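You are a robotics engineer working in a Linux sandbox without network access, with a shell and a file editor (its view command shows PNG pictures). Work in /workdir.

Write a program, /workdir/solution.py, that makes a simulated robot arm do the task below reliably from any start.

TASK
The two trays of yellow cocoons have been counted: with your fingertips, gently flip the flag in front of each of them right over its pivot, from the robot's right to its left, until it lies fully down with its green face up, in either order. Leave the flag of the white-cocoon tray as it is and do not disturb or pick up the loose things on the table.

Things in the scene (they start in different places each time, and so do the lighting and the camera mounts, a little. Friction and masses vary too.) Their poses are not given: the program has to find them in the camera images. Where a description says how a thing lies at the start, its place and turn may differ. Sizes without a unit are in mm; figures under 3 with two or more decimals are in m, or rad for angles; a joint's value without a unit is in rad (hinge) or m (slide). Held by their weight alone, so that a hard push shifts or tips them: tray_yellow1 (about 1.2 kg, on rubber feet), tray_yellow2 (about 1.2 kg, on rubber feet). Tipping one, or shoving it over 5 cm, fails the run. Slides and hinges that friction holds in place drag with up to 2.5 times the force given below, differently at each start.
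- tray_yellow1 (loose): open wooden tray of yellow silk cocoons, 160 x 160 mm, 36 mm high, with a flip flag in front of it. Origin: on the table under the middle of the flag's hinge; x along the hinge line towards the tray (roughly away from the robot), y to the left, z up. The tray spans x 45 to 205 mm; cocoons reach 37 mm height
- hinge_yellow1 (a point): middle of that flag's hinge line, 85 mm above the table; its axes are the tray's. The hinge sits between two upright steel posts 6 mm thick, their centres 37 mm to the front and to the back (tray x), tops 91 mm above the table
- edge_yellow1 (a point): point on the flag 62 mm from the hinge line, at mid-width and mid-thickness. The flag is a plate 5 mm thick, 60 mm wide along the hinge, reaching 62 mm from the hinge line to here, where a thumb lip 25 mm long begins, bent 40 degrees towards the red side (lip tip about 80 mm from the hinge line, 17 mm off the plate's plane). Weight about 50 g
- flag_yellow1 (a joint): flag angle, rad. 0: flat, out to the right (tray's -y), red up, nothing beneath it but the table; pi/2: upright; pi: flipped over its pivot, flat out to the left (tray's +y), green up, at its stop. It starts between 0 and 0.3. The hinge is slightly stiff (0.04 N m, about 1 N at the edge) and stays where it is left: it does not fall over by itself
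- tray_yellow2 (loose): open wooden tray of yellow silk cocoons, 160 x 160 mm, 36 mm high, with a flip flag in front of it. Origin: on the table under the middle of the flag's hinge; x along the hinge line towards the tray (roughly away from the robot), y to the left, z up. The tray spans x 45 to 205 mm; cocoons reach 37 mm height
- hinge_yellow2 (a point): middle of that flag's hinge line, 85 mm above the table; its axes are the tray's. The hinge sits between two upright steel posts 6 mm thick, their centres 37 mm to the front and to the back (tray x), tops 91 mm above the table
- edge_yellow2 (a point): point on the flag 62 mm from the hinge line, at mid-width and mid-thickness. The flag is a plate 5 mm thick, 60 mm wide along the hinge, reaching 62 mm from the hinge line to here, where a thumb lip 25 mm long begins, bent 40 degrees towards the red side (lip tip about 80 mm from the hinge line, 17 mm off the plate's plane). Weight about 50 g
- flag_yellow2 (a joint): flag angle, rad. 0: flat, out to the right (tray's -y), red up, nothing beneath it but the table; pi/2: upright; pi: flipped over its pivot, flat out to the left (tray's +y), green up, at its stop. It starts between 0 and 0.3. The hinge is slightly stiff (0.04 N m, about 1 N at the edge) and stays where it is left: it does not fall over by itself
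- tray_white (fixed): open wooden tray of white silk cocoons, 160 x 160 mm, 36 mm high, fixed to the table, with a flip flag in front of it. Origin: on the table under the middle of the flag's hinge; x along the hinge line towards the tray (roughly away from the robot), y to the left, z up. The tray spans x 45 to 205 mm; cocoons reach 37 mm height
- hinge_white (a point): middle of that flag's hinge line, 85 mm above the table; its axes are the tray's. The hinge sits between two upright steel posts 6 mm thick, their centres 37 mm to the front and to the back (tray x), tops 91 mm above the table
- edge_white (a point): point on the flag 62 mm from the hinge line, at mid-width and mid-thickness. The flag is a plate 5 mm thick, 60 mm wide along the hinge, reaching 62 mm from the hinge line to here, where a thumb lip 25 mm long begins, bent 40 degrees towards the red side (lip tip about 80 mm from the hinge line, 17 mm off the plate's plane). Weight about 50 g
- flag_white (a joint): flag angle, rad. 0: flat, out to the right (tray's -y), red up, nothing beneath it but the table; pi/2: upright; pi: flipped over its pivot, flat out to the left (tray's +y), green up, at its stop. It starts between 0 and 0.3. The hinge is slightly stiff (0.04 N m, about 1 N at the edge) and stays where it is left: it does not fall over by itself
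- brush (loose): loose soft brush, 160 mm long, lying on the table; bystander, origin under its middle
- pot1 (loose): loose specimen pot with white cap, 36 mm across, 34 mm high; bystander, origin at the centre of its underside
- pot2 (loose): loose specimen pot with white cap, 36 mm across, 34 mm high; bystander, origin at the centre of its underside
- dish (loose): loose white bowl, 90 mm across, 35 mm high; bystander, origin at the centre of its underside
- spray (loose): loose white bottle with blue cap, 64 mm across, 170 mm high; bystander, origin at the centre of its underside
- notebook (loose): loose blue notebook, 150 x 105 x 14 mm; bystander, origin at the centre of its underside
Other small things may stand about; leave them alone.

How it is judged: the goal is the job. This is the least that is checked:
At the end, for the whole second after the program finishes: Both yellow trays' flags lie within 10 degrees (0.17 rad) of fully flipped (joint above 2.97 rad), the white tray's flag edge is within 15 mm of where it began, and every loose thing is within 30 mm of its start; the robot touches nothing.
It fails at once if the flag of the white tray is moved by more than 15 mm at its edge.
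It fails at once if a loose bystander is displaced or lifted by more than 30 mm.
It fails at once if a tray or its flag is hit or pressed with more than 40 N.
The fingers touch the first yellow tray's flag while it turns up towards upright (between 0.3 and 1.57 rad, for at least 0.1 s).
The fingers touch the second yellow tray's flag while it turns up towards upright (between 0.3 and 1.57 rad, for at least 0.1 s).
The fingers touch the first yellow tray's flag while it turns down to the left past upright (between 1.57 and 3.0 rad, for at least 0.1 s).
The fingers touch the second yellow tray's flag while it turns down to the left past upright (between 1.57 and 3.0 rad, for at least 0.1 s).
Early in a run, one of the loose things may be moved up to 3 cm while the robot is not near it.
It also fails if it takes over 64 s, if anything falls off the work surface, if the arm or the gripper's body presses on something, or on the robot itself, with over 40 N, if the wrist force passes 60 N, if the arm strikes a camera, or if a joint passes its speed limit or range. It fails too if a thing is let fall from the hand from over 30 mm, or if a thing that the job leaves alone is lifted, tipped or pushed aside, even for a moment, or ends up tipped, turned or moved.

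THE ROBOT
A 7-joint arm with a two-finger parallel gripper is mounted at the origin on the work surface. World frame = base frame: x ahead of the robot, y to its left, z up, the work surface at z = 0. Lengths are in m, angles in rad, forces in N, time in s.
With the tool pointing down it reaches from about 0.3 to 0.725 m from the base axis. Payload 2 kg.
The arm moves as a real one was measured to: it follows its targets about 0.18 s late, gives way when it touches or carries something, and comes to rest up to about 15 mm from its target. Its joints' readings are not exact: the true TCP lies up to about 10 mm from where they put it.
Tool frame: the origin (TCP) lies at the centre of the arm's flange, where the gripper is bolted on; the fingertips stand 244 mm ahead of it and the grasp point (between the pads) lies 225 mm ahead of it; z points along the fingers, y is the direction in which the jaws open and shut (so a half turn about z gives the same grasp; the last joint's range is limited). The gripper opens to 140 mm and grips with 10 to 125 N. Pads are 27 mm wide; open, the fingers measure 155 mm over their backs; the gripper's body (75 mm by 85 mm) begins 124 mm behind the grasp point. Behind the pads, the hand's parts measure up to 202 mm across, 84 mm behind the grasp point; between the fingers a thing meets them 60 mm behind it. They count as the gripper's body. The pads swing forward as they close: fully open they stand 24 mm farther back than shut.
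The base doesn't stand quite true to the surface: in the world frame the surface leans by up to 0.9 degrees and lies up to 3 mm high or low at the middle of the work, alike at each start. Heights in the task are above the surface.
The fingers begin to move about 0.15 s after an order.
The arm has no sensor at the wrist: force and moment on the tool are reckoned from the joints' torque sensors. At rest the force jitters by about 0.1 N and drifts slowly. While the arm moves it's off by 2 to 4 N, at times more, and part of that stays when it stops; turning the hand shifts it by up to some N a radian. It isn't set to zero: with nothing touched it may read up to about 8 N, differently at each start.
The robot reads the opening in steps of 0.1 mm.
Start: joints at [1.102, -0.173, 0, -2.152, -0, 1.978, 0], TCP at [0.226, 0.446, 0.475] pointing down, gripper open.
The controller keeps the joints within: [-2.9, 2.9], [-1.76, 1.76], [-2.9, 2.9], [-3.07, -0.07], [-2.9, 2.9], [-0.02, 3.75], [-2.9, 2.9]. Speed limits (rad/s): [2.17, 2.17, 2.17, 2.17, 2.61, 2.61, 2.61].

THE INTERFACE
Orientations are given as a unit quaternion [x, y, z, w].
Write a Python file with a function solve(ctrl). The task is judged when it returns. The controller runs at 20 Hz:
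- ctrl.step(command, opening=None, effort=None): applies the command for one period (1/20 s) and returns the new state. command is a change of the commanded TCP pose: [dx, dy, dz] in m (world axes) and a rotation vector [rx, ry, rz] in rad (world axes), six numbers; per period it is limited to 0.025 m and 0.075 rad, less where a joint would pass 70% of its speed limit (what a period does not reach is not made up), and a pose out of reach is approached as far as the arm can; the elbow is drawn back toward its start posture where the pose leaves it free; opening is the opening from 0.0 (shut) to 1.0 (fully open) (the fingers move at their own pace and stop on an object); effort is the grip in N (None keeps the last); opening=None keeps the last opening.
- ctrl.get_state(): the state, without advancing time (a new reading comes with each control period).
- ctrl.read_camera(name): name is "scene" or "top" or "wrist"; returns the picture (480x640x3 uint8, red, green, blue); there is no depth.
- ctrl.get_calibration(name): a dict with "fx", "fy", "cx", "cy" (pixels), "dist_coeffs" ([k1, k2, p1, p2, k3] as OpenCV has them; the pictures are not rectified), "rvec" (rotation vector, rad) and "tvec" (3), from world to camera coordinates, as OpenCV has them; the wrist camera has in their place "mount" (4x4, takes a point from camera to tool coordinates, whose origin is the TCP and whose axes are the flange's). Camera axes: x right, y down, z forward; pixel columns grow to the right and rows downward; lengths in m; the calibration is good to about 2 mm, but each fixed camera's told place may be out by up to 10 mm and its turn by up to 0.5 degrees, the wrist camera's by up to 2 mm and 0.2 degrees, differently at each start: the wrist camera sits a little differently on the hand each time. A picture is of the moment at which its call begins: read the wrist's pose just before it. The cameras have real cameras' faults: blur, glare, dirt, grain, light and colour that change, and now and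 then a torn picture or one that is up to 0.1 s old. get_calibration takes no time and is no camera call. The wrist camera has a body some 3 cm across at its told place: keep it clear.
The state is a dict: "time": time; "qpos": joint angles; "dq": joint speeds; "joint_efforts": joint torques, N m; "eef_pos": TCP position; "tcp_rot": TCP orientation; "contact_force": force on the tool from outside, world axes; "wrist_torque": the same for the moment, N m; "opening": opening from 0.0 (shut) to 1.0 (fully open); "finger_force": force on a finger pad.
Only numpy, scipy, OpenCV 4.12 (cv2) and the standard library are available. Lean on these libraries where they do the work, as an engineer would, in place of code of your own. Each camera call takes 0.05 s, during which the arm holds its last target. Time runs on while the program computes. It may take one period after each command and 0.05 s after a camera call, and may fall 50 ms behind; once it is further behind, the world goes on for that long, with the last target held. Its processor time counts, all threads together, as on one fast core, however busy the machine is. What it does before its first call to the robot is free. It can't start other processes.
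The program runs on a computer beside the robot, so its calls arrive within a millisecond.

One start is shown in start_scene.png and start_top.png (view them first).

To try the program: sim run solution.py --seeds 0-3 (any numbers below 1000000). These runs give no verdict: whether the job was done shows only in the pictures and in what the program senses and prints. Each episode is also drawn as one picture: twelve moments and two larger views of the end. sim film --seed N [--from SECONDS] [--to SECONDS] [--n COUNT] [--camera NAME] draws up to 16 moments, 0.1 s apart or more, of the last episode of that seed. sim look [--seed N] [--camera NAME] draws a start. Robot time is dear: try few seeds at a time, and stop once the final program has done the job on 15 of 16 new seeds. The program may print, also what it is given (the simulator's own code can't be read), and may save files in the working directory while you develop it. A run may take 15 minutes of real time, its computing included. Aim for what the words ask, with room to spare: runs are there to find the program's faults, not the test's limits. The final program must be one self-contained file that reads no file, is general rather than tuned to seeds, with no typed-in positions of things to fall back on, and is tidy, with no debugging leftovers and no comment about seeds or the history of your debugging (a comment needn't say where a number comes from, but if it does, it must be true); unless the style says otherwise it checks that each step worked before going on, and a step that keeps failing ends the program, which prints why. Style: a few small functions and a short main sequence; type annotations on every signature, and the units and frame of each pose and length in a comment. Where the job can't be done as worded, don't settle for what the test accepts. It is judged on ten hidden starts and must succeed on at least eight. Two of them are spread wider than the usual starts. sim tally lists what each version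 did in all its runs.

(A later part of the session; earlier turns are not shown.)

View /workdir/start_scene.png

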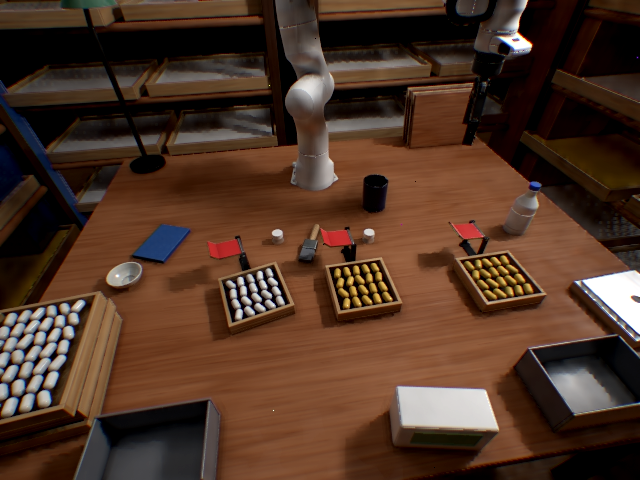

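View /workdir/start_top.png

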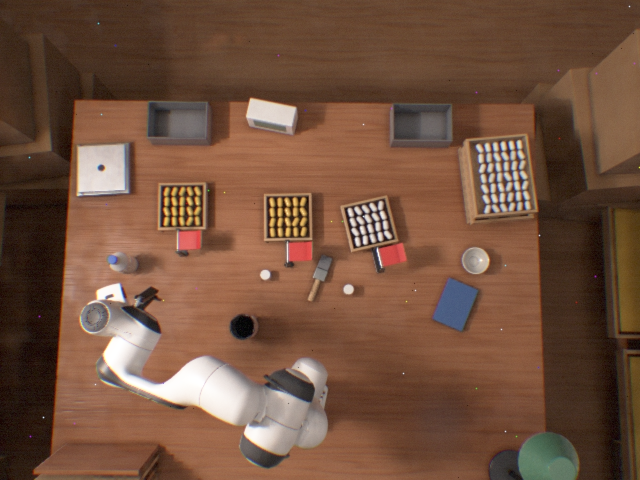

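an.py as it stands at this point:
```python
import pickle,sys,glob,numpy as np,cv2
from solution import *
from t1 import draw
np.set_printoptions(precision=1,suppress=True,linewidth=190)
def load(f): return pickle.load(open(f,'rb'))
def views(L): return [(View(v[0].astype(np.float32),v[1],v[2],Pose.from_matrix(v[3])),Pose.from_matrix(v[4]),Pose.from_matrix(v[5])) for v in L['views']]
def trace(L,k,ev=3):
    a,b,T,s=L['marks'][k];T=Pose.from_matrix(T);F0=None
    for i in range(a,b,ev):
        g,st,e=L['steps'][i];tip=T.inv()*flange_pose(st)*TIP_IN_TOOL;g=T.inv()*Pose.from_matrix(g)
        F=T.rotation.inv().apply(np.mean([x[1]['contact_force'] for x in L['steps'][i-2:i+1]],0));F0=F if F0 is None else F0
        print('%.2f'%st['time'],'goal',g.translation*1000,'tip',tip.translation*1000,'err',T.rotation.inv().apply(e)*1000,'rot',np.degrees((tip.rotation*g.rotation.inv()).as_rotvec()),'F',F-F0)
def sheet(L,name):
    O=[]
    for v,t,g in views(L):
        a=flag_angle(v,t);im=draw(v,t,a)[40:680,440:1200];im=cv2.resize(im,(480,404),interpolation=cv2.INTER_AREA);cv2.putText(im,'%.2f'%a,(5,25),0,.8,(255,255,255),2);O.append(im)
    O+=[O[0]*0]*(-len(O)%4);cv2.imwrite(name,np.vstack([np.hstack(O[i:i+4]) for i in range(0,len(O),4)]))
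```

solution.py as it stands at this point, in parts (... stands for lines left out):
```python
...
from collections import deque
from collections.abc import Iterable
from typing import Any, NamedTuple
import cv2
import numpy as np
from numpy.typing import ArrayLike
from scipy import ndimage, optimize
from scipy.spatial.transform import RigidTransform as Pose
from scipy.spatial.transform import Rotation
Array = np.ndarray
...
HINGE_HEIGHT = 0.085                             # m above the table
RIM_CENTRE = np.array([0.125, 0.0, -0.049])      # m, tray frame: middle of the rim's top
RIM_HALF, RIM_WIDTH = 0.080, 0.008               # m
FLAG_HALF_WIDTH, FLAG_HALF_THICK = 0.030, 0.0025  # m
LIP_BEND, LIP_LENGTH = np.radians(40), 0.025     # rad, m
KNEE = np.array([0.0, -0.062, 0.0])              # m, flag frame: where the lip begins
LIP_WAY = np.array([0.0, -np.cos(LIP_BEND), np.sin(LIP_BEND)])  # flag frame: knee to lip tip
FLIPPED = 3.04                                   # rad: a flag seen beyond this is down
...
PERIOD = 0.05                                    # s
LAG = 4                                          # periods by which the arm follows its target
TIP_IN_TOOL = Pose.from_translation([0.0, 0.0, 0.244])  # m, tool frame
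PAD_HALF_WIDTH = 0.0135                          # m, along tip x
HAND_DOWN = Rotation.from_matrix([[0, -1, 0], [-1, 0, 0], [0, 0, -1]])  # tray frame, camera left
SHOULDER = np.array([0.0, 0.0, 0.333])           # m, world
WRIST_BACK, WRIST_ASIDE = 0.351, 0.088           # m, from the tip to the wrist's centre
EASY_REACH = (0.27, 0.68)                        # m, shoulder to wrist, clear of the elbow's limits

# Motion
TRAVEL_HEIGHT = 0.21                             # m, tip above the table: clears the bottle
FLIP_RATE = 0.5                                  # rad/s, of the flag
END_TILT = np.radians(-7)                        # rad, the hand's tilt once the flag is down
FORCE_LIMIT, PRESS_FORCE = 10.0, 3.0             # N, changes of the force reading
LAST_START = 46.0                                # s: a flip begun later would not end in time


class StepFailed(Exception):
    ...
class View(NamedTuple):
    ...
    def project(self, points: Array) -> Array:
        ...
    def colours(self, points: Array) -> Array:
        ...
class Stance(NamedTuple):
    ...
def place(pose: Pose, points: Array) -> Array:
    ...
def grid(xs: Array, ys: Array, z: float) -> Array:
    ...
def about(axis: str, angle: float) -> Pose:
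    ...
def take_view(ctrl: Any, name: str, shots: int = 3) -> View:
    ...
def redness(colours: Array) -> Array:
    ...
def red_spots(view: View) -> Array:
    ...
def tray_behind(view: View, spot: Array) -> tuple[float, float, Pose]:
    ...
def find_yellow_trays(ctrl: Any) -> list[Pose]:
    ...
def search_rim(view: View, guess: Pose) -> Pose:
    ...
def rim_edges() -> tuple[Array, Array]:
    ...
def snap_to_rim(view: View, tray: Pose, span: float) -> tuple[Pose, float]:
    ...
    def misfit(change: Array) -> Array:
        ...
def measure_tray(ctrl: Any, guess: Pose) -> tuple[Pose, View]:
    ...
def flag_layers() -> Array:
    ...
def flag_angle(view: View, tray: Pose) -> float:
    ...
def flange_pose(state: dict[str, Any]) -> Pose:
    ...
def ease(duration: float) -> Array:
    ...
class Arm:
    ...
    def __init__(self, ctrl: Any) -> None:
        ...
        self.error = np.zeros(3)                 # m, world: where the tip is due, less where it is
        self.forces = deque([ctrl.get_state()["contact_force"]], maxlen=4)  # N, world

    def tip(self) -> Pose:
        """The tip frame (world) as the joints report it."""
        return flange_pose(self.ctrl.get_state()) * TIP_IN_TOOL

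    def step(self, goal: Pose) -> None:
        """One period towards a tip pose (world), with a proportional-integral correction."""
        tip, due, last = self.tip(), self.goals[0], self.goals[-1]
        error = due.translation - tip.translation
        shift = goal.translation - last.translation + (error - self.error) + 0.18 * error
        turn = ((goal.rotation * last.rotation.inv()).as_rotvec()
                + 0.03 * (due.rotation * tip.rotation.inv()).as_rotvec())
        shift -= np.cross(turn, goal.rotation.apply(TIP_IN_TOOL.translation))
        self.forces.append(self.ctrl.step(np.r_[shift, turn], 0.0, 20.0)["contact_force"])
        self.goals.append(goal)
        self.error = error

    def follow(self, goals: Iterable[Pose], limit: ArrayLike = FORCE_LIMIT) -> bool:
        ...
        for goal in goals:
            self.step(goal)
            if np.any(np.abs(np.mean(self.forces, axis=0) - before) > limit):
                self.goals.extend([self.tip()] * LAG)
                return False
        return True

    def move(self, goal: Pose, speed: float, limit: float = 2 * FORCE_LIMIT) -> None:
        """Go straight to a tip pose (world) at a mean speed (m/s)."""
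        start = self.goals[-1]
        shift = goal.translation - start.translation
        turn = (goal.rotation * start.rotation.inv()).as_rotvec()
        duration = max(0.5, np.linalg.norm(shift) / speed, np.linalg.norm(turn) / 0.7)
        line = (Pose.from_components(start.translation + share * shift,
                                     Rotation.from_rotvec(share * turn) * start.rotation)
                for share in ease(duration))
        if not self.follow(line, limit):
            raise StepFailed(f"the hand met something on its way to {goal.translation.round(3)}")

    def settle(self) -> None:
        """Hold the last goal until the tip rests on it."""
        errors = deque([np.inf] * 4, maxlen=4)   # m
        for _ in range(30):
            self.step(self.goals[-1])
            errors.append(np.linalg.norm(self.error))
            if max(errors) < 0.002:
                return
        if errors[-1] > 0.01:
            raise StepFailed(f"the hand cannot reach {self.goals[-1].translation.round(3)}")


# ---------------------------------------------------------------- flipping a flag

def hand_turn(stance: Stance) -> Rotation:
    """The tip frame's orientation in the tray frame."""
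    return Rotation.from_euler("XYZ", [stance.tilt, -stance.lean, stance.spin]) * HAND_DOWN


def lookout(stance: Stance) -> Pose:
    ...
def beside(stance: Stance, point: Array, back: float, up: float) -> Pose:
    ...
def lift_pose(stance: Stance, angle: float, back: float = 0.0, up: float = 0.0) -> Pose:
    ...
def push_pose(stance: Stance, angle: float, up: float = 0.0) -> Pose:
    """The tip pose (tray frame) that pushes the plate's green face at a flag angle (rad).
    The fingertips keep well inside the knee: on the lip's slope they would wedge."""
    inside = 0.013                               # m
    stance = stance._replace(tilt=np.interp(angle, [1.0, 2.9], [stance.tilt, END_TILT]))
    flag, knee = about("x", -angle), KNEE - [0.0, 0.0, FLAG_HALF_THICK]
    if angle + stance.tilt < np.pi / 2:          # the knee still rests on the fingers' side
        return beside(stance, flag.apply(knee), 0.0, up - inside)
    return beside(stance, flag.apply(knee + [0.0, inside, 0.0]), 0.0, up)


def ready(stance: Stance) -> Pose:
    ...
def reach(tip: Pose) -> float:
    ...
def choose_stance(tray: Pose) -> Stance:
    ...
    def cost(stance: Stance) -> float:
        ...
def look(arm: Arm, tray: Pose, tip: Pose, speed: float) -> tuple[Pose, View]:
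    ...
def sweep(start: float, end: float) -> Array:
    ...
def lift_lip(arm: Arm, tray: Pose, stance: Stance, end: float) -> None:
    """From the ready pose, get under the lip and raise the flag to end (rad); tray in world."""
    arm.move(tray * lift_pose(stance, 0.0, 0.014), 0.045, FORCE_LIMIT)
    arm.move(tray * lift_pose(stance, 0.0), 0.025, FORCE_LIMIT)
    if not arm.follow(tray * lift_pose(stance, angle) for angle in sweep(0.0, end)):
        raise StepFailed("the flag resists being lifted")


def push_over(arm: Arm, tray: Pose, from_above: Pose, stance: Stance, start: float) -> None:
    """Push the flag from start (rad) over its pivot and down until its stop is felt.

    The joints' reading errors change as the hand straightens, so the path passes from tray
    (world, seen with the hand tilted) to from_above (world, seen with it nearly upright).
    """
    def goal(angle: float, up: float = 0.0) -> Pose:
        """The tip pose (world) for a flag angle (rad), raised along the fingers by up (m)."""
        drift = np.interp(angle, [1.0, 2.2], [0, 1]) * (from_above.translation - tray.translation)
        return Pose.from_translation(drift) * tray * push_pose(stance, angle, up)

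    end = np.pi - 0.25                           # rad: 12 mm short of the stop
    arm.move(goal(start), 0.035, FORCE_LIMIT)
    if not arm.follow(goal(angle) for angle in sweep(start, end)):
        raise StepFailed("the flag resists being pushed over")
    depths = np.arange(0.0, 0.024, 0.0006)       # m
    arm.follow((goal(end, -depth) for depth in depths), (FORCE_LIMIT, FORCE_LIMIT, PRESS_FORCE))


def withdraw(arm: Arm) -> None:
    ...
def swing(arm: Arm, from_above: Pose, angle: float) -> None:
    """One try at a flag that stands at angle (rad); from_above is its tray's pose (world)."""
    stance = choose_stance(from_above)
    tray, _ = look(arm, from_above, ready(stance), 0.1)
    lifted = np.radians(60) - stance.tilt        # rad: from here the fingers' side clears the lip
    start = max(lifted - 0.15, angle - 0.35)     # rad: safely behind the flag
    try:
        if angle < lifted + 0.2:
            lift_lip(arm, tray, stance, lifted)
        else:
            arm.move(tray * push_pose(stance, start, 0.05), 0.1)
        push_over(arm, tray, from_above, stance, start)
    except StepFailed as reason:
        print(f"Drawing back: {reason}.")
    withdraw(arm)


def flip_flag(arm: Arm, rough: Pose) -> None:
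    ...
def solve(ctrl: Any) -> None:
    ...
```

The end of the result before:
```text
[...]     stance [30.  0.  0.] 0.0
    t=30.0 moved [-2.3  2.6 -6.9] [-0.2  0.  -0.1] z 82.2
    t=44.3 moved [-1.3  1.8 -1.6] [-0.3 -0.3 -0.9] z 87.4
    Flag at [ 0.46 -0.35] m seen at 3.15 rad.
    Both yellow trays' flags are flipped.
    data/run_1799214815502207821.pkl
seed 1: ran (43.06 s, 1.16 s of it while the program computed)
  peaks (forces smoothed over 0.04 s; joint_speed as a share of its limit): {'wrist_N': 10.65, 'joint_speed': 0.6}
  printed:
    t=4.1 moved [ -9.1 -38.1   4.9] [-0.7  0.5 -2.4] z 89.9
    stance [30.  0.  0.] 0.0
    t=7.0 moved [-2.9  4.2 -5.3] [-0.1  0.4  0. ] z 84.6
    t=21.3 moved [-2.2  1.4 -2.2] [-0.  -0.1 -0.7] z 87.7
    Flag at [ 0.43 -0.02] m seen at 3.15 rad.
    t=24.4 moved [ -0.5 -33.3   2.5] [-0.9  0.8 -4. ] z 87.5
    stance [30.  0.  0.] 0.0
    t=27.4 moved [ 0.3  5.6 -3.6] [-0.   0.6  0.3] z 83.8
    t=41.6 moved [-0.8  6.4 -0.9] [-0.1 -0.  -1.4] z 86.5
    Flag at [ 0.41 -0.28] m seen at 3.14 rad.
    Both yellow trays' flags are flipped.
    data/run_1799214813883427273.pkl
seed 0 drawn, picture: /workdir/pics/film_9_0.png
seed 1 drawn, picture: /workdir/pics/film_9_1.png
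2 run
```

```bash
cd /workdir; python3 -c "
from an import *
L=load('data/run_1799214813883427273.pkl');trace(L,1);print();L=load('data/run_1799214815502207821.pkl');trace(L,1,4)"; sim film --seed 1 --from 28 --to 38.5 --n 16 --camera wrist
```

```text
24.48 goal [  0.6 -59.4 124.9] tip [  4.4 -56.5 124.8] err [-4.1 -2.9  0.5] rot [ 0.4 -0.5  0.7] F [0. 0. 0.]
24.63 goal [  0.5 -63.6 118.5] tip [  1.5 -59.3 124.7] err [-2.5 -1.3  0.5] rot [-0.8 -0.5  0.5] F [2.  0.9 0.4]
24.78 goal [  0.3 -72.1 105.3] tip [ -5.6 -63.1 121.3] err [ 3.7  0.4 -2. ] rot [-2.8 -0.3  0.1] F [0.4 0.9 1.6]
24.93 goal [ -0.1 -83.7  87.4] tip [ -6.9 -65.1 108.5] err [ 8.  -4.8 -3.4] rot [-4.4 -0.1 -0. ] F [0.9 0.9 1.7]
25.08 goal [ -0.4 -96.6  67.4] tip [ -2.4 -76.   89.2] err [ 3.9 -8.7 -2.5] rot [-5.2  0.1 -0. ] F [1.6 1.5 1.9]
25.23 goal [  -0.7 -108.8   48.5] tip [ -2.6 -95.3  66.1] err [ 1.5 -3.6  0.1] rot [-5.1  0.5 -0.1] F [0.7 0.6 1.3]
25.38 goal [  -1.  -118.6   33.5] tip [  -5.5 -110.1   44.2] err [4.3 1.3 3.6] rot [-4.   0.8 -0.3] F [ 0.5 -0.8  0.6]
25.53 goal [  -1.2 -124.3   24.6] tip [  -3.1 -117.5   30.3] err [ 3.6 -0.2  4. ] rot [-2.4  0.9 -0.4] F [ 0.9 -0.2  0.2]
25.68 goal [  -1.2 -125.4   22.9] tip [   0.8 -124.    23.4] err [-1.1 -1.2  1.5] rot [-0.8  0.9 -0.2] F [ 1.9 -0.1  0.3]
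25.83 goal [  -1.2 -125.4   22.9] tip [   1.2 -129.2   19.8] err [-2.6  2.5  2.3] rot [ 0.   0.8 -0.3] F [ 1.3 -0.4  1.3]
25.98 goal [  -1.2 -125.4   22.9] tip [   1.4 -129.4   20.5] err [-2.2  4.2  3. ] rot [ 0.4  0.4 -0.5] F [ 1.2 -0.3  0.7]
26.13 goal [  -1.2 -125.4   22.9] tip [   4.  -127.9   22.6] err [-4.2  3.   1. ] rot [ 0.6 -0.  -0.4] F [-0.1 -1.4  0.1]
26.28 goal [  -1.2 -125.4   22.9] tip [   5.  -127.7   24.1] err [-6.3  2.1 -0.8] rot [ 0.7 -0.3 -0.4] F [ 1.1  0.3 -0.1]
26.43 goal [  -1.2 -125.4   22.9] tip [   3.2 -128.6   24.2] err [-5.3  3.1 -1.4] rot [ 0.9 -0.5 -0.7] F [ 1.5 -0.9  0.5]
26.58 goal [  -1.2 -125.4   22.9] tip [   0.3 -126.8   23.7] err [-2.3  2.2 -0.9] rot [ 1.3 -0.5 -0.8] F [ 1.  -1.3  0.3]
26.73 goal [  -1.2 -125.4   22.9] tip [   0.  -124.6   24.1] err [-1.  -0.3 -1. ] rot [ 1.4 -0.5 -0.6] F [ 0.9 -0.9  1.2]
26.88 goal [  -1.2 -125.4   22.9] tip [   0.3 -123.9   24.2] err [-1.6 -1.4 -1.3] rot [ 1.4 -0.5 -0.3] F [ 1.2 -1.2  1.2]
27.03 goal [  -1.2 -125.4   22.9] tip [  -1.  -124.7   23.9] err [-0.7 -1.1 -1.1] rot [ 1.3 -0.4 -0.1] F [ 0.8 -0.5  0.1]
27.44 goal [  -1.2 -125.3   22.7] tip [  -0.4 -125.4   23.7] err [-0.7  0.1 -0.8] rot [ 1.1 -0.6  0.1] F [ 1.1 -0.9  0.5]
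27.59 goal [  -1.1 -123.2   19.8] tip [  -0.4 -125.5   23. ] err [-0.9  0.  -0.6] rot [ 1.1 -0.6  0.1] F [ 0.5 -0.6  0.3]
27.74 goal [  -1.  -119.1   13.9] tip [  -0.7 -124.8   20. ] err [-0.5  1.1 -0.2] rot [ 1.  -0.6  0.1] F [ 0.7 -0.4  1.7]
27.89 goal [  -0.8 -113.4    5.9] tip [  -0.1 -121.1   14.3] err [-0.6  2.1 -0.3] rot [ 1.  -0.7  0.1] F [1.3 0.  0.9]
28.04 goal [  -0.5 -107.1   -3. ] tip [   0.6 -114.7    6.2] err [-1.3  1.6 -0.4] rot [ 1.  -0.8  0.1] F [ 1.2 -0.4  1.1]
28.19 goal [  -0.3 -101.2  -11.5] tip [   0.1 -107.8   -3.1] err [-1.   0.8 -0.1] rot [ 1.  -0.8  0.1] F [ 1.6 -0.5  0.9]
28.34 goal [ -0.1 -96.4 -18.2] tip [  -0.5 -101.4  -11.7] err [0.  0.4 0.2] rot [ 1.  -0.7  0.1] F [ 1.6 -1.   1.5]
28.49 goal [ -0.  -93.6 -22.2] tip [ -0.4 -96.  -18.5] err [ 0.3 -0.2  0.2] rot [ 1.  -0.7  0.2] F [ 1.  -1.6  1.2]
28.64 goal [ -0.  -92.8 -22.8] tip [ -0.3 -92.6 -22.6] err [ 0.2 -0.9  0.3] rot [ 1.  -0.7  0.3] F [ 0.8 -0.4  0.3]
28.79 goal [ -0.  -89.5 -20.9] tip [ -0.6 -91.5 -23.5] err [ 0.5 -1.3  0.6] rot [ 0.9 -0.7  0.3] F [ 1.2 -0.6 -0.2]
28.94 goal [ -0.  -84.5 -18. ] tip [ -0.3 -90.1 -21.5] err [ 0.5 -0.2  0.7] rot [ 0.8 -0.7  0.5] F [ 1.2 -0.1 -0.4]
29.09 goal [  0.  -81.2 -16.1] tip [  0.3 -86.1 -18.1] err [-0.1  1.6  0.2] rot [ 0.7 -0.9  0.7] F [1.6 0.  0.6]
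29.24 goal [ -0.  -80.9 -15.4] tip [  0.1 -81.  -15.2] err [-0.3  0.7 -0.5] rot [ 0.7 -1.   0.9] F [ 1.1 -0.6  0.7]
29.39 goal [ -0.  -80.5 -12.2] tip [ -0.7 -78.8 -14.1] err [ 0.4 -1.8 -1.5] rot [ 0.6 -1.   0.9] F [-0.5 -0.7  1.2]
29.54 goal [  0.  -79.7  -6.9] tip [ -1.  -79.2 -13.5] err [ 0.9 -1.7  0.2] rot [ 0.5 -0.9  0.9] F [ 0.9 -0.8  1.1]
29.69 goal [  0.  -78.3   0.1] tip [ -0.1 -80.2 -10.6] err [ 0.6 -0.3  3.2] rot [ 0.3 -1.   0.7] F [ 0.7 -0.9  0.3]
29.84 goal [  0.  -76.    7.7] tip [  2.  -80.7  -2.2] err [-1.4  2.1  3.3] rot [-0.1 -1.1  0.5] F [ 0.7 -0.4 -0.5]
29.99 goal [ -0.  -73.2  15. ] tip [  1.9 -79.9   7.8] err [-2.1  3.6  0.3] rot [-0.5 -1.1  0.5] F [ 0.9 -0.6 -0.8]
30.14 goal [ -0.  -70.3  21.3] tip [  1.7 -77.2  14.8] err [-1.7  3.9  0.1] rot [-0.8 -1.2  0.3] F [ 1.  -2.1 -0.4]
30.29 goal [ -0.  -67.8  25.9] tip [  1.5 -74.3  20.7] err [-1.6  4.1  0.6] rot [-1.  -1.2  0.2] F [ 2.  -2.2 -0.5]
30.44 goal [ -0.  -66.2  28.5] tip [  1.1 -71.3  26. ] err [-1.4  3.9  0.2] rot [-1.2 -1.1  0.2] F [ 2.5 -1.9  0.2]
30.59 goal [ -0.  -65.9  28.7] tip [  0.1 -67.8  29.1] err [-0.4  2.3 -0.6] rot [-1.2 -1.   0.2] F [ 2.2 -2.5 -0.1]
30.74 goal [  0.  -65.6  24.5] tip [ -0.4 -66.3  29.5] err [ 0.3  0.6 -0.7] rot [-1.2 -0.9  0.1] F [ 1.4 -2.6  0.2]
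30.89 goal [  0. -65.  17.] tip [ -0.7 -65.9  29.2] err [ 0.5  0.5 -3. ] rot [-1.1 -0.8  0.1] F [ 2.3 -3.3  1.6]
31.04 goal [  0.  -64.3   9. ] tip [ -2.9 -62.6  24.7] err [ 2.2 -1.5 -7.3] rot [-0.7 -0.5  0.1] F [ 1.5 -3.7  2.4]
31.19 goal [  0.  -63.9   3.4] tip [ -5.2 -56.8  12.2] err [ 4.7 -5.7 -5.6] rot [0.1 0.1 0.1] F [0.9 0.1 2.1]
31.34 goal [ -0.  -63.8   2.3] tip [ -4.6 -54.   -1.4] err [ 4.8 -9.5  2.4] rot [0.8 0.5 0.2] F [ 1.1 -1.5  0.3]
31.49 goal [ -0.  -63.7   2.8] tip [ -1.6 -57.9  -3.3] err [ 3.3 -8.3  6.4] rot [0.6 0.3 0.1] F [ 0.4 -0.5 -0.2]
31.64 goal [ -0.  -63.3   3.8] tip [  2.7 -64.    3.4] err [-1.6 -1.2  1.3] rot [ 0.1 -0.1  0.1] F [ 0.6 -0.6  0.8]
31.79 goal [ -0.  -62.7   5.4] tip [  3.1 -64.7   4.5] err [-3.2  1.4 -1.2] rot [-0.  -0.2  0.2] F [ 0.3  0.2 -0.5]
31.94 goal [ -0.  -61.8   7.4] tip [  2.6 -64.1   4. ] err [-2.8  1.4  0.6] rot [ 0.1 -0.1  0.2] F [ 0.1  0.7 -0.2]
32.09 goal [ -0.  -60.6   9.9] tip [  2.3 -63.6   4.5] err [-2.4  1.7  2.6] rot [ 0.1 -0.1  0.2] F [0.6 0.4 0. ]
32.24 goal [  0.  -59.   12.9] tip [  1.4 -62.5   8.3] err [-1.7  1.9  2.4] rot [ 0.1 -0.1  0.3] F [ 0.7 -0.9  0.1]
32.39 goal [  0.  -57.   16.1] tip [  0.1 -61.   13.6] err [-0.5  1.9 -0.1] rot [ 0.1 -0.1  0.3] F [0.8 0.2 0.4]
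32.54 goal [ -0.  -54.5  19.6] tip [ -1.1 -59.1  16.6] err [ 0.7  2.2 -0.9] rot [-0.  -0.1  0.3] F [ 0.2 -0.4  1.2]
32.69 goal [  0.  -51.5  23.3] tip [ -1.2 -57.5  18.4] err [1.2 2.4 0.6] rot [-0.1 -0.   0.3] F [ 0.3 -3.2 -0.4]
32.84 goal [  0.  -47.9  27. ] tip [ -1.1 -56.   21.2] err [1.1 4.1 2.1] rot [-0.2 -0.   0.2] F [-0.2 -3.3 -0.6]
32.99 goal [  0.  -43.7  30.6] tip [ -1.  -52.5  26.6] err [1.  4.8 1.2] rot [-0.4  0.   0.2] F [-0.7 -4.3  0.6]
33.14 goal [ -0.  -39.4  34.2] tip [ -1.1 -47.4  32.9] err [ 1.   4.  -1.5] rot [-0.   0.1  0.2] F [-0.9 -4.4  0.5]
33.29 goal [ -0.  -35.6  37.5] tip [ -0.4 -40.1  36.8] err [ 0.9  2.  -3. ] rot [1.6 0.2 0.3] F [-0.1 -4.2  2.1]
33.44 goal [ -0.1 -31.7  40.4] tip [  1.6 -33.2  37.6] err [-1.  -1.5 -0.9] rot [2.7 0.2 0.3] F [-0.1 -4.   0.9]
33.59 goal [ -0.1 -27.5  42.8] tip [  2.1 -29.7  39.7] err [-2.1 -2.4  0.5] rot [3.2 0.1 0.2] F [-0.2 -1.9 -0.3]
33.74 goal [ -0.1 -23.1  44.8] tip [  2.2 -26.8  42. ] err [-2.3 -1.   0.8] rot [ 3.4 -0.   0.1] F [ 2.1 -2.6 -1.2]
33.89 goal [ -0.2 -18.4  46.2] tip [  2.5 -22.4  44.6] err [-2.5 -0.5  0.5] rot [ 3.4 -0.1  0. ] F [ 1.2 -1.9 -1. ]
34.04 goal [ -0.2 -13.7  47.1] tip [  2.5 -17.4  47.1] err [-2.7 -1.  -0.5] rot [ 3.3 -0.2  0. ] F [ 2.7 -2.5 -1. ]
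34.19 goal [-0.2 -9.  47.3] tip [  1.9 -13.2  48.8] err [-2.4 -0.8 -1.5] rot [ 3.1 -0.3 -0. ] F [ 2.8 -1.8  0.5]
34.34 goal [-0.3 -4.4 47. ] tip [ 1.1 -8.9 49.6] err [-1.6 -0.2 -2.1] rot [ 3.  -0.3 -0.1] F [ 2.4 -2.8  1.6]
34.49 goal [-0.3 -0.1 46.2] tip [-0.1 -3.7 49. ] err [-0.5 -0.4 -2.2] rot [ 3.  -0.2 -0.1] F [ 1.8 -2.4  2.5]
34.64 goal [-0.3  4.  44.9] tip [-0.8  1.6 47.6] err [ 0.3 -1.4 -1.6] rot [ 2.9 -0.1 -0.1] F [ 1.9 -1.   3.4]
34.79 goal [-0.4  7.7 43.2] tip [-1.1  5.8 45.8] err [ 0.7 -1.9 -1. ] rot [ 2.8  0.  -0. ] F [ 1.8 -1.3  2.4]
34.94 goal [-0.4 11.5 40.9] tip [-1.2  9.  43.9] err [ 0.8 -1.4 -0.8] rot [ 2.7  0.2 -0. ] F [ 1.8 -1.4  3.4]
35.09 goal [-0.4 14.8 38.4] tip [-1.2 12.7 41.4] err [ 0.9 -1.1 -0.6] rot [ 2.6  0.3 -0.1] F [ 1.6 -0.1  4. ]
35.24 goal [-0.4 17.7 35.7] tip [-1.  16.7 38.7] err [ 0.7 -1.6 -0.4] rot [ 2.4  0.3 -0.1] F [1.1 0.2 3.9]
35.39 goal [-0.4 20.1 33.1] tip [-0.9 19.8 35.8] err [ 0.5 -2.1 -0.2] rot [ 2.3  0.4 -0.1] F [1.  0.2 2.7]
35.54 goal [-0.4 22.1 30.6] tip [-1.1 21.5 33. ] err [ 0.7 -1.7  0.1] rot [ 2.1  0.4 -0.1] F [1.5 0.9 3.4]
35.69 goal [-0.4 23.8 28.1] tip [-1.2 23.1 30.2] err [ 0.9 -1.   0.3] rot [ 1.9  0.4 -0.2] F [1.9 0.9 3.6]
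35.84 goal [-0.4 25.1 25.9] tip [-0.9 25.3 27.8] err [ 0.6 -1.3  0.3] rot [ 1.6  0.4 -0.2] F [0.8 1.8 3.7]
35.99 goal [-0.4 26.1 24. ] tip [-0.7 26.7 25.6] err [ 0.3 -1.7  0.3] rot [ 1.4  0.4 -0.2] F [1.5 1.1 3.9]
36.14 goal [-0.4 26.8 22.4] tip [-1.  26.9 23.6] err [ 0.5 -1.2  0.4] rot [ 1.2  0.4 -0.2] F [1.2 2.  3.1]
36.29 goal [-0.4 27.3 21.2] tip [-1.1 27.4 21.9] err [ 0.8 -0.5  0.5] rot [ 0.9  0.4 -0.2] F [0.9 3.  3.6]
36.44 goal [-0.4 27.7 20.3] tip [-0.9 28.1 20.7] err [ 0.6 -0.7  0.5] rot [ 0.6  0.4 -0.2] F [1.6 1.2 3.1]
36.59 goal [-0.4 27.8 19.9] tip [-0.8 28.5 19.9] err [ 0.5 -0.8  0.4] rot [ 0.4  0.4 -0.2] F [2.  1.5 1.7]
36.74 goal [-0.4 27.9 19.8] tip [-0.7 28.7 19.4] err [ 0.4 -0.9  0.4] rot [ 0.1  0.4 -0.2] F [1.9 0.9 2.6]
36.89 goal [-0.4 27.6 18. ] tip [-0.7 28.8 19.3] err [ 0.3 -0.9  0.4] rot [ 0.   0.4 -0.2] F [1.5 0.9 2.7]
37.04 goal [-0.4 27.4 16.2] tip [-0.7 28.9 18.7] err [ 0.3 -1.1 -0.4] rot [-0.   0.4 -0.2] F [1.7 1.  3.5]
37.19 goal [-0.4 27.2 14.4] tip [-1.  28.5 17.7] err [ 0.4 -1.2 -1.3] rot [-0.1  0.3 -0.2] F [1.7 2.1 3.1]
37.34 goal [-0.4 27.  12.6] tip [-1.5 27.8 16.3] err [ 1.  -0.7 -1.8] rot [-0.2  0.2 -0.2] F [2.4 2.4 2.7]
37.49 goal [-0.4 26.8 10.8] tip [-1.6 27.9 14.9] err [ 1.2 -0.7 -2.1] rot [-0.3  0.  -0.1] F [2.5 3.  2.3]
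37.64 goal [-0.4 26.6  9. ] tip [-1.5 28.2 13.1] err [ 1.1 -1.3 -2.4] rot [-0.4 -0.  -0.1] F [1.9 3.2 2.9]
37.79 goal [-0.4 26.4  7.3] tip [-1.4 28.1 10.7] err [ 1.2 -1.5 -1.4] rot [-0.4 -0.  -0.1] F [0.6 4.1 5.7]
37.94 goal [-1.3 28.4 13.1] tip [-1.3 28.1 10.8] err [-0.  0. -0.] rot [ 0. -0.  0.] F [-1.3  6.2 10.3]
38.09 goal [-1.3 29.7 23.5] tip [-1.2 28.1 10.9] err [-0.   0.   0.6] rot [ 0. -0. -0.] F [-1.3  5.4  8.8]
38.24 goal [-1.3 31.2 35.4] tip [-1.4 28.  11.8] err [-0.   1.   8.2] rot [ 0.  -0.1 -0. ] F [0.8 2.6 1.7]
38.39 goal [-1.3 31.8 40.5] tip [-3.6 27.8 21.4] err [ 1.6  2.8 15.4] rot [-0.2  0.2 -0.1] F [ 1.6 -0.2 -1.3]
38.54 goal [-1.6 31.7 49.9] tip [-2.6 28.  42.2] err [1.9 4.  4.6] rot [-0.8  0.3  0. ] F [ 1.   1.8 -0.3]
38.69 goal [-2.1 31.3 74. ] tip [-1.6 30.1 54.9] err [ 0.1  2.5 -7.4] rot [-1.3  0.2  0.3] F [1.4 2.1 1.2]
38.84 goal [ -2.8  30.8 102.3] tip [-4.4 30.5 62.2] err [1.2 0.5 6.3] rot [-1.3  0.5  0.2] F [ 0.8  1.3 -1.3]
38.99 goal [ -3.3  30.5 122.4] tip [-5.1 27.1 91. ] err [ 3.   2.6 14.9] rot [-1.4  0.9 -0.8] F [ 0.3  1.4 -2.5]

27.14 goal [  5.5 -75.3 126.4] tip [  3.6 -76.7 126.9] err [ 1.9  1.7 -0.1] rot [1.1 0.1 0.4] F [0. 0. 0.]
27.34 goal [  5.1 -80.8 114.5] tip [  4.9 -73.5 126.8] err [ 0.8 -1.  -0.6] rot [-1.  -0.1  1. ] F [ 0.4  1.  -0.3]
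27.54 goal [  4.4 -92.1  90.6] tip [ -1.2 -82.5 115.5] err [ 3.7 -1.9 -6.4] rot [-4.8  0.1  0.8] F [-0.   1.8  2.3]
27.74 goal [   3.6 -105.4   62.1] tip [ -4.9 -95.5  81.1] err [10.   0.4  0.2] rot [-6.1  0.4  0.3] F [-1.4  0.5  0.3]
27.94 goal [   2.9 -116.7   38.1] tip [   1.2 -106.7   51.2] err [ 3.6 -1.7  4.7] rot [-5.3  0.8  0.1] F [-0.9  1.1  0.2]
28.14 goal [   2.5 -122.2   26.3] tip [   0.4 -120.7   32.3] err [1.8 0.6 1.7] rot [-3.2  1.  -0. ] F [ 0.   1.3 -0.7]
28.34 goal [   2.5 -122.5   25.8] tip [   1.6 -126.8   21.2] err [2.  4.5 3.5] rot [-0.9  0.9 -0.3] F [-1.   0.6 -1.6]
28.54 goal [   2.5 -122.5   25.8] tip [   8.1 -120.6   24.6] err [-4.1 -0.4  2.9] rot [-0.2  0.3  0.4] F [-0.3  0.7 -1.8]
28.74 goal [   2.5 -122.5   25.8] tip [   8.  -122.8   27.4] err [-6.4 -1.4 -1.5] rot [ 0.  -0.1  0.1] F [-0.6  2.7 -1.2]
28.94 goal [   2.5 -122.5   25.8] tip [   5.4 -127.3   27.9] err [-3.2  4.9 -2.1] rot [ 0.5 -0.3 -0.5] F [-1.4  0.2 -0.6]
29.14 goal [   2.5 -122.5   25.8] tip [   5.9 -119.4   26.2] err [-3.2 -0.9 -0.9] rot [ 1.2 -0.3 -0. ] F [-0.5 -0.3 -1.5]
29.34 goal [   2.5 -122.5   25.8] tip [   4.5 -120.2   26. ] err [-2.9 -3.8 -0.2] rot [ 1.2 -0.3  0. ] F [-0.6  1.  -1.3]
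29.54 goal [   2.5 -122.5   25.8] tip [   1.8 -124.8   26.4] err [ 0.6  2.2 -0.4] rot [ 1.2 -0.3 -0.3] F [-1.3  0.5 -1.3]
30.02 goal [   2.5 -122.3   25.6] tip [   4.4 -119.9   26.8] err [-2.  -2.7 -1. ] rot [ 1.2 -0.5  0.5] F [-0.2  1.1 -1.8]
30.22 goal [   2.3 -119.7   21.1] tip [   2.4 -122.9   25.9] err [-0.5 -0.3 -0.7] rot [ 1.  -0.4  0.4] F [-0.8  1.6 -0.8]
30.42 goal [   1.8 -114.    11.8] tip [   3.3 -120.5   20.2] err [-0.4  2.6 -1.2] rot [ 1.1 -0.5  0.3] F [-0.3  0.3 -0.4]
30.62 goal [   1.2 -106.8   -0.1] tip [   4.  -111.7    8.7] err [-2.6 -0.3  0. ] rot [ 1.1 -0.5  0.3] F [-0.2  0.1 -0.5]
30.82 goal [  0.6 -99.9 -11.6] tip [   1.  -105.8   -3. ] err [-0.4  0.4  0.2] rot [ 1.1 -0.2  0. ] F [-1.   0.5 -0.1]
31.02 goal [  0.2 -94.9 -19.9] tip [  0.7 -98.4 -13.5] err [-0.   0.6 -0.8] rot [ 1.  -0.2 -0.1] F [-1.1  0.1 -1. ]
31.22 goal [  0.  -93.1 -23. ] tip [ -0.1 -92.7 -22.4] err [-0.2 -1.3  0.7] rot [ 1.  -0.2 -0.1] F [-0.1  1.  -1.5]
31.42 goal [  0.  -89.5 -20.9] tip [ -1.  -92.3 -23.6] err [ 1.1 -0.8  1.2] rot [ 0.8 -0.1 -0. ] F [-0.4  0.8 -1.8]
31.62 goal [  0.  -83.  -17.2] tip [  0.4 -89.1 -19.3] err [-0.1  0.9 -0.5] rot [ 0.8 -0.4  0.2] F [-1.4  0.3 -0.5]
31.82 goal [  0.  -80.9 -15.8] tip [  0.1 -82.  -16.5] err [-0.4  0.7 -0.2] rot [ 0.7 -0.6  0.6] F [-1.1  1.  -1. ]
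32.02 goal [  0.  -80.5 -12.2] tip [ -0.9 -79.2 -14.7] err [ 0.8 -1.7 -0.6] rot [ 0.7 -0.6  0.7] F [-0.1  1.3 -1.1]
32.22 goal [  0.  -79.3  -4.7] tip [ -0.5 -80.3 -12.5] err [ 0.7 -0.6  1. ] rot [ 0.4 -0.8  0.8] F [-1.   0.4 -1.2]
32.42 goal [  0.  -76.8   5.1] tip [  2.1 -81.1  -5. ] err [-1.3  1.8  3. ] rot [ 0.1 -1.2  0.8] F [-1.3  1.4 -1.6]
32.62 goal [  0.  -73.2  15. ] tip [  2.2 -78.9   7. ] err [-2.3  2.9  1.1] rot [-0.3 -1.4  0.7] F [-0.2 -1.  -2. ]
32.82 goal [  0.  -69.4  23.1] tip [  2.  -74.9  17.4] err [-2.   2.8 -0. ] rot [-0.6 -1.5  0.5] F [-0.7 -0.6 -0.9]
33.02 goal [  0.  -66.6  27.8] tip [  1.8 -71.3  24.9] err [-1.8  2.7 -0.3] rot [-0.8 -1.5  0.4] F [-0.  -1.5 -1. ]
33.22 goal [  0.  -65.9  28.7] tip [  1.5 -69.1  29.2] err [-1.6  3.  -0.5] rot [-1.  -1.4  0.2] F [ 1.4 -1.6 -0.9]
33.42 goal [ -0.  -65.4  22.3] tip [ -0.  -67.   29.3] err [-0.6  1.6 -1.2] rot [-0.9 -1.2  0.2] F [ 1.7 -1.9  0.2]
33.62 goal [ -0.  -64.5  11.5] tip [ -3.9 -63.8  25.2] err [ 2.8 -0.7 -4.2] rot [-0.6 -0.7  0.2] F [ 0.4 -2.4 -0.4]
33.82 goal [ -0.  -63.9   3.4] tip [ -7.2 -58.6  13.4] err [ 6.7 -4.2 -6.1] rot [0.1 0.2 0.4] F [-0.6  0.6  0.3]
34.02 goal [  0.  -63.8   2.4] tip [ -6.3 -55.4  -3.3] err [ 6.5 -8.4  3.9] rot [0.6 0.8 0.4] F [-1.6  1.1 -1.6]
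34.22 goal [  0.  -63.4   3.4] tip [  1.5 -61.4   0.6] err [ 0.5 -4.1  4.4] rot [0.2 0.  0.3] F [-1.5  0.5 -1.9]
34.42 goal [  0.  -62.7   5.4] tip [  3.8 -64.    4.9] err [-3.9  0.5 -1.5] rot [ 0.  -0.3  0.3] F [ 0.9  0.6 -1.3]
34.62 goal [  0.  -61.4   8.2] tip [  2.6 -63.3   3.8] err [-2.9  0.8  1.3] rot [ 0.1 -0.2  0.3] F [-0.5  0.8  0. ]
34.82 goal [  0.  -59.6  11.8] tip [  2.2 -63.    6.6] err [-2.4  1.7  3. ] rot [ 0.1 -0.2  0.3] F [-0.4  0.6 -0.9]
35.02 goal [  0.  -57.   16.1] tip [  0.4 -61.5  13.8] err [-0.8  2.4 -0.3] rot [-0.  -0.2  0.4] F [-0.3  1.  -1.7]
35.22 goal [  0.  -53.6  20.8] tip [ -0.4 -58.7  17.4] err [ 0.4  1.8 -0.7] rot [-0.1 -0.2  0.3] F [-0.8 -1.  -2.3]
35.42 goal [  0.  -49.2  25.8] tip [ -0.3 -57.3  20. ] err [0.3 4.2 1.9] rot [-0.2 -0.1  0.2] F [-1.  -3.2 -2.3]
35.62 goal [  0.  -43.7  30.6] tip [ -0.3 -52.7  27.3] err [0.2 5.1 0.6] rot [-0.5 -0.2  0.2] F [-1.5 -3.9 -1.4]
35.82 goal [  0.1 -37.8  35.6] tip [ -0.4 -43.1  34.5] err [ 0.3  2.3 -2.6] rot [ 0.6 -0.   0.3] F [-2.  -3.9  0.1]
36.02 goal [  0.4 -32.6  40. ] tip [  0.2 -32.4  36.6] err [ 0.2 -3.3 -0.5] rot [2.7 0.2 0.4] F [-0.7 -1.9  0.4]
36.22 goal [  0.7 -26.7  43.8] tip [  0.7 -28.6  39.5] err [-0.2 -3.2  1.2] rot [3.3 0.4 0.4] F [ 0.2 -0.1 -2.6]
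36.42 goal [  0.9 -20.3  46.7] tip [  1.1 -23.4  43.5] err [-0.3 -1.6  1.5] rot [3.5 0.5 0.4] F [-1.4 -1.2 -3.1]
36.62 goal [  1.2 -13.7  48.6] tip [  1.7 -16.6  48.3] err [-0.6 -2.  -0.6] rot [3.3 0.5 0.4] F [-1.7 -0.9 -1.9]
36.82 goal [ 1.5 -7.1 49.4] tip [  2.1 -10.9  50.3] err [-0.8 -1.4 -1.3] rot [3.2 0.4 0.3] F [-0.4 -1.6  0.4]
37.02 goal [ 1.8 -0.6 49.3] tip [ 2.6 -4.5 51.4] err [-1.  -0.8 -1.7] rot [3.1 0.2 0.2] F [-0.5 -1.6  0.3]
37.22 goal [ 2.   5.3 48.2] tip [ 2.9  3.1 51. ] err [-1.1 -2.  -2. ] rot [3.  0.1 0.1] F [-0.2 -1.8  2.5]
37.42 goal [ 2.3 10.7 46.4] tip [ 2.2  8.6 48.4] err [-0.5 -2.1 -1. ] rot [2.8 0.1 0.1] F [ 0.2 -1.8  2.3]
37.62 goal [ 2.3 15.6 43.3] tip [ 1.8 12.9 45.9] err [ 0.5 -1.  -0. ] rot [2.6 0.2 0. ] F [-0.2 -1.7  2.1]
37.82 goal [ 2.3 19.8 39.9] tip [ 2.3 18.6 43.4] err [ 0.1 -1.6 -0.9] rot [2.4 0.3 0. ] F [-0.5 -1.1  3.2]
38.02 goal [ 2.3 23.1 36.3] tip [ 1.6 22.1 38.6] err [ 0.5 -1.7  0. ] rot [ 2.1  0.4 -0. ] F [-0.9 -0.1  2.9]
38.22 goal [ 2.3 25.7 33. ] tip [ 1.3 24.3 35. ] err [ 1.1 -0.5  0.8] rot [ 1.8  0.5 -0.1] F [ 0.6 -1.6  3.1]
38.42 goal [ 2.3 27.7 29.9] tip [ 1.7 27.2 32.3] err [ 0.7 -0.8 -0.2] rot [ 1.5  0.5 -0.1] F [-0.3 -0.   4. ]
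38.62 goal [ 2.3 29.1 27.3] tip [ 1.8 29.4 28.7] err [ 0.4 -1.4  0.2] rot [ 1.2  0.5 -0.1] F [-1.1 -0.1  3.7]
38.82 goal [ 2.3 30.  25.2] tip [ 1.5 29.5 26.1] err [ 0.7 -0.4  0.7] rot [ 0.9  0.5 -0.2] F [-0.2 -0.1  3.4]
39.02 goal [ 2.3 30.6 23.8] tip [ 1.7 30.3 24.8] err [ 0.7 -0.1  0.1] rot [ 0.6  0.5 -0.2] F [-0.6  1.1  3.6]
39.22 goal [ 2.3 30.8 23.1] tip [ 1.8 31.  23.3] err [ 0.5 -0.3  0.2] rot [ 0.3  0.4 -0.2] F [-2.   1.4  3.7]
39.42 goal [ 2.3 30.8 22.4] tip [ 1.9 31.3 22.7] err [ 0.4 -0.5  0.4] rot [ 0.   0.4 -0.2] F [-1.   0.7  3.6]
39.62 goal [ 2.3 30.5 20. ] tip [ 1.8 30.7 22.2] err [ 0.5 -0.2  0. ] rot [-0.   0.3 -0.3] F [-1.2  1.6  4.1]
39.82 goal [ 2.3 30.2 17.6] tip [ 1.7 30.4 20.6] err [ 0.6  0.2 -1.2] rot [-0.1  0.2 -0.3] F [-0.7  1.1  4.9]
40.02 goal [ 2.3 29.9 15.3] tip [ 1.6 30.6 18.4] err [ 0.7 -0.4 -1.3] rot [-0.1  0.1 -0.2] F [-0.3  1.1  3.5]
40.22 goal [ 2.3 29.6 12.9] tip [ 1.1 30.  16.4] err [ 1.1 -0.2 -1.6] rot [-0.1 -0.1 -0.2] F [-0.7  0.8  3.1]
40.42 goal [ 2.3 29.4 10.5] tip [ 0.9 29.8 14.3] err [ 1.4 -0.1 -2.1] rot [-0.2 -0.1 -0.2] F [-1.   1.1  4. ]
40.62 goal [ 2.3 29.1  8.1] tip [ 1.2 30.  12.2] err [ 1.1 -0.7 -1.6] rot [-0.2 -0.1 -0.1] F [-2.6  2.6  8. ]
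40.82 goal [ 1.2 31.1 20.9] tip [ 1.2 30.1 12.2] err [-0.  0. -0.] rot [-0.  0.  0.] F [-3.3  3.1  9.6]
41.02 goal [ 1.2 33.1 36.8] tip [ 1.7 29.9 13.6] err [-0.2  1.1  8.1] rot [-0.1 -0.1  0. ] F [-2.2  0.9  3.3]
41.22 goal [ 1.1 33.7 43. ] tip [ 1.1 30.2 31.3] err [-0.   3.2 12.3] rot [-0.5 -0.2  0. ] F [-0.3 -0.3  0.1]
41.42 goal [ 0.6 33.4 66.4] tip [ 1.1 33.  54.2] err [-0.1  1.4 -7.5] rot [-0.9 -0.6  0.2] F [-0.5  0.3  2.8]
41.62 goal [ -0.2  32.9 103.8] tip [-1. 32. 63.] err [1.1 0.4 6.9] rot [-1.1 -0.3  0. ] F [-1.9  0.2 -0.3]
41.82 goal [ -0.6  32.5 127.1] tip [  0.4  27.1 107.6] err [ 0.1  5.  11.2] rot [-1.7 -0.1 -0.9] F [-1.  -0.7  0.5]
picture: /workdir/pics/part_1_1.png
```

```bash
cd /workdir; python3 - <<'E'
s=open('solution.py').read()
i=s.index("    def step(self");j=s.index("    def move(self")
s=s[:i]+'''    def step(self, goal: Pose, correct: bool = True) -> None:
        """One period towards a tip pose (world). Without the proportional-integral correction
        the arm stays soft."""
        tip, due, last = self.tip(), self.goals[0], self.goals[-1]
        shift = goal.translation - last.translation
        turn = (goal.rotation * last.rotation.inv()).as_rotvec()
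        if correct:
            error = due.translation - tip.translation
            shift += (error - self.error) + 0.18 * error
            turn += 0.03 * (due.rotation * tip.rotation.inv()).as_rotvec()
            self.error = error
        shift -= np.cross(turn, goal.rotation.apply(TIP_IN_TOOL.translation))
        self.forces.append(self.ctrl.step(np.r_[shift, turn], 0.0, 20.0)["contact_force"])
        self.goals.append(goal)

    def follow(self, goals: Iterable[Pose], limit: ArrayLike = FORCE_LIMIT,
               correct: bool = True) -> bool:
        """Pass through tip poses (world); False if the force along a world axis changed by
        more than limit (N) first."""
        before = np.mean(self.forces, axis=0)
        for goal in goals:
            self.step(goal, correct)
            if np.any(np.abs(np.mean(self.forces, axis=0) - before) > limit):
                self.goals.extend([self.tip()] * LAG)
                return False
        return True

'''+s[j:]
i=s.index("    def settle(self");j=s.index("# ---------------------------------------------------------------- flipping")
s=s[:i]+'''    def settle(self) -> None:
        """Let the tip catch up with its goal and come to rest."""
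        for period in range(20):
            before = self.tip().translation      # m, world
            self.step(self.goals[-1], correct=period < LAG)
            if period > 2 * LAG and np.linalg.norm(self.tip().translation - before) < 0.0002:
                break
        if np.linalg.norm(self.tip().translation - self.goals[-1].translation) > 0.03:
            raise StepFailed(f"the hand cannot reach {self.goals[-1].translation.round(3)}")


'''+s[j:]
s=s.replace('''    The fingertips keep well inside the knee: on the lip's slope they would wedge."""
    inside = 0.013                               # m
''','''    The fingertips keep well inside the knee, as on the lip's slope they would wedge, and creep
    outwards while the flag rises, so that friction lifts it and does not drag the tray."""
    inside = np.interp(angle, [0.4, 1.4, 2.4], [0.020, 0.011, 0.013])  # m
''')
s=s.replace('''        raise StepFailed("the flag resists being lifted")
''','''        raise StepFailed("the flag resists being lifted")
    arm.move(tray * lift_pose(stance, end, 0.010), 0.025, FORCE_LIMIT)
''').replace("get under the lip and raise the flag to end (rad); tray in world.","raise the flag by its lip to end (rad) and let go; tray in world.")
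s=s.replace('''    end = np.pi - 0.25                           # rad: 12 mm short of the stop''','''    end = np.pi - 0.2                            # rad: 10 mm short of the stop''')
s=s.replace('''    depths = np.arange(0.0, 0.024, 0.0006)       # m
    arm.follow((goal(end, -depth) for depth in depths), (FORCE_LIMIT, FORCE_LIMIT, PRESS_FORCE))''','''    press = (goal(end, -depth) for depth in np.arange(0.0, 0.028, 0.0006))  # depth in m
    if arm.follow(press, (FORCE_LIMIT, FORCE_LIMIT, PRESS_FORCE), correct=False):
        raise StepFailed("the flag's stop was not felt")''')
s=s.replace("FLIP_RATE = 0.5 ","FLIP_RATE = 0.6 ").replace("10.0, 3.0","10.0, 2.5")
s=s.replace("lifted - 0.15","lifted - 0.12")
open('solution.py','w').write(s)
w=open('wrap.txt').read().replace("def _s(self,goal):\n    _step(self,goal)","def _s(self,goal,correct=True):\n    _step(self,goal,correct)")
open('wrap.txt','w').write(w)
E
cat solution.py wrap.txt > dbg.py; sim run dbg.py --seeds 1,3,32 || sim run dbg.py --seeds 1
```

```text
seed 1: ran (39.33 s, 1.18 s of it while the program computed)
  peaks (forces smoothed over 0.04 s; joint_speed as a share of its limit): {'wrist_N': 6.0, 'joint_speed': 0.61}
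  printed:
    t=4.2 moved [ -9.2 -38.4   4. ] [-0.7  0.3 -2.4] z 89.0
    stance [30.  0.  0.] 0.0
    t=6.7 moved [-3.1  4.4 -3.7] [-0.2  0.7  0.2] z 85.3
    t=20.0 moved [-1.   2.9 -1.3] [-0.1 -0.1 -0.8] z 87.7
    Flag at [ 0.43 -0.02] m seen at 3.15 rad.
    t=22.2 moved [  0.9 -31.7   2. ] [-0.9  0.6 -3.7] z 87.0
    stance [30.  0.  0.] 0.0
    t=24.6 moved [-0.9  3.9 -3.3] [ 0.   0.7 -0. ] z 83.7
    t=37.9 moved [-0.9  2.5 -0.6] [-0.1 -0.  -0.9] z 86.4
    Flag at [ 0.41 -0.28] m seen at 3.14 rad.
    Both yellow trays' flags are flipped.
    data/run_1799214918690459587.pkl
seed 3: ran (38.38 s, 1.13 s of it while the program computed)
  peaks (forces smoothed over 0.04 s; joint_speed as a share of its limit): {'wrist_N': 6.23, 'joint_speed': 0.41}
  printed:
    t=4.7 moved [-0.9 -2.8  4.2] [-0.9  0.3  2.1] z 89.2
    stance [30.  0.  0.] 0.0
    t=7.0 moved [-3.3  3.1 -3.6] [0.  0.6 0.3] z 85.5
    t=20.0 moved [ 0.1 -0.1  0.2] [-0.2 -0.1 -0.1] z 89.3
    Flag at [ 0.48 -0.02] m seen at 3.14 rad.
    t=21.7 moved [-2.2 -0.8  2.3] [-1.   0.1  0.5] z 87.3
    stance [30.  0.  0.] 0.0
    t=24.1 moved [-3.2  2.8 -2.7] [-0.1  0.8  0.3] z 84.6
    t=37.0 moved [ 0.5 -0.4  0.6] [0.1 0.1 0. ] z 88.0
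    Flag at [ 0.51 -0.19] m seen at 3.14 rad.
    Both yellow trays' flags are flipped.
    data/run_1799214918552247698.pkl
seed 32: ran (39.71 s, 1.16 s of it while the program computed)
  peaks (forces smoothed over 0.04 s; joint_speed as a share of its limit): {'wrist_N': 5.49, 'joint_speed': 0.65}
  printed:
    t=4.6 moved [  3.7 -31.3   9. ] [-0.7 -0.3 -1.4] z 94.0
    stance [30.  0.  0.] 0.0
    t=6.8 moved [-5.   2.9 -4.9] [-0.1  0.4  0.4] z 89.0
    t=19.5 moved [-0.   1.  -1.1] [-0.1 -0.2  0. ] z 92.9
    Flag at [0.56 0.33] m seen at 3.15 rad.
    t=23.3 moved [-12.6 -22.3   1.5] [-0.4  1.2 -3.4] z 86.5
    stance [10. 20.  0.] 0.0
    t=25.3 moved [ 2.6 -0.8  1.1] [0.1 0.1 0.2] z 87.5
    t=38.3 moved [ 0.6 -0.8  0.8] [-0.1 -0.1  0. ] z 87.3
    Flag at [ 0.6  -0.28] m seen at 3.14 rad.
    Both yellow trays' flags are flipped.
    data/run_1799214918563909266.pkl
seed 1 drawn, picture: /workdir/pics/film_12_1.png
seed 3 drawn, picture: /workdir/pics/film_12_3.png
seed 32 drawn, picture: /workdir/pics/film_12_32.png
3 run
```

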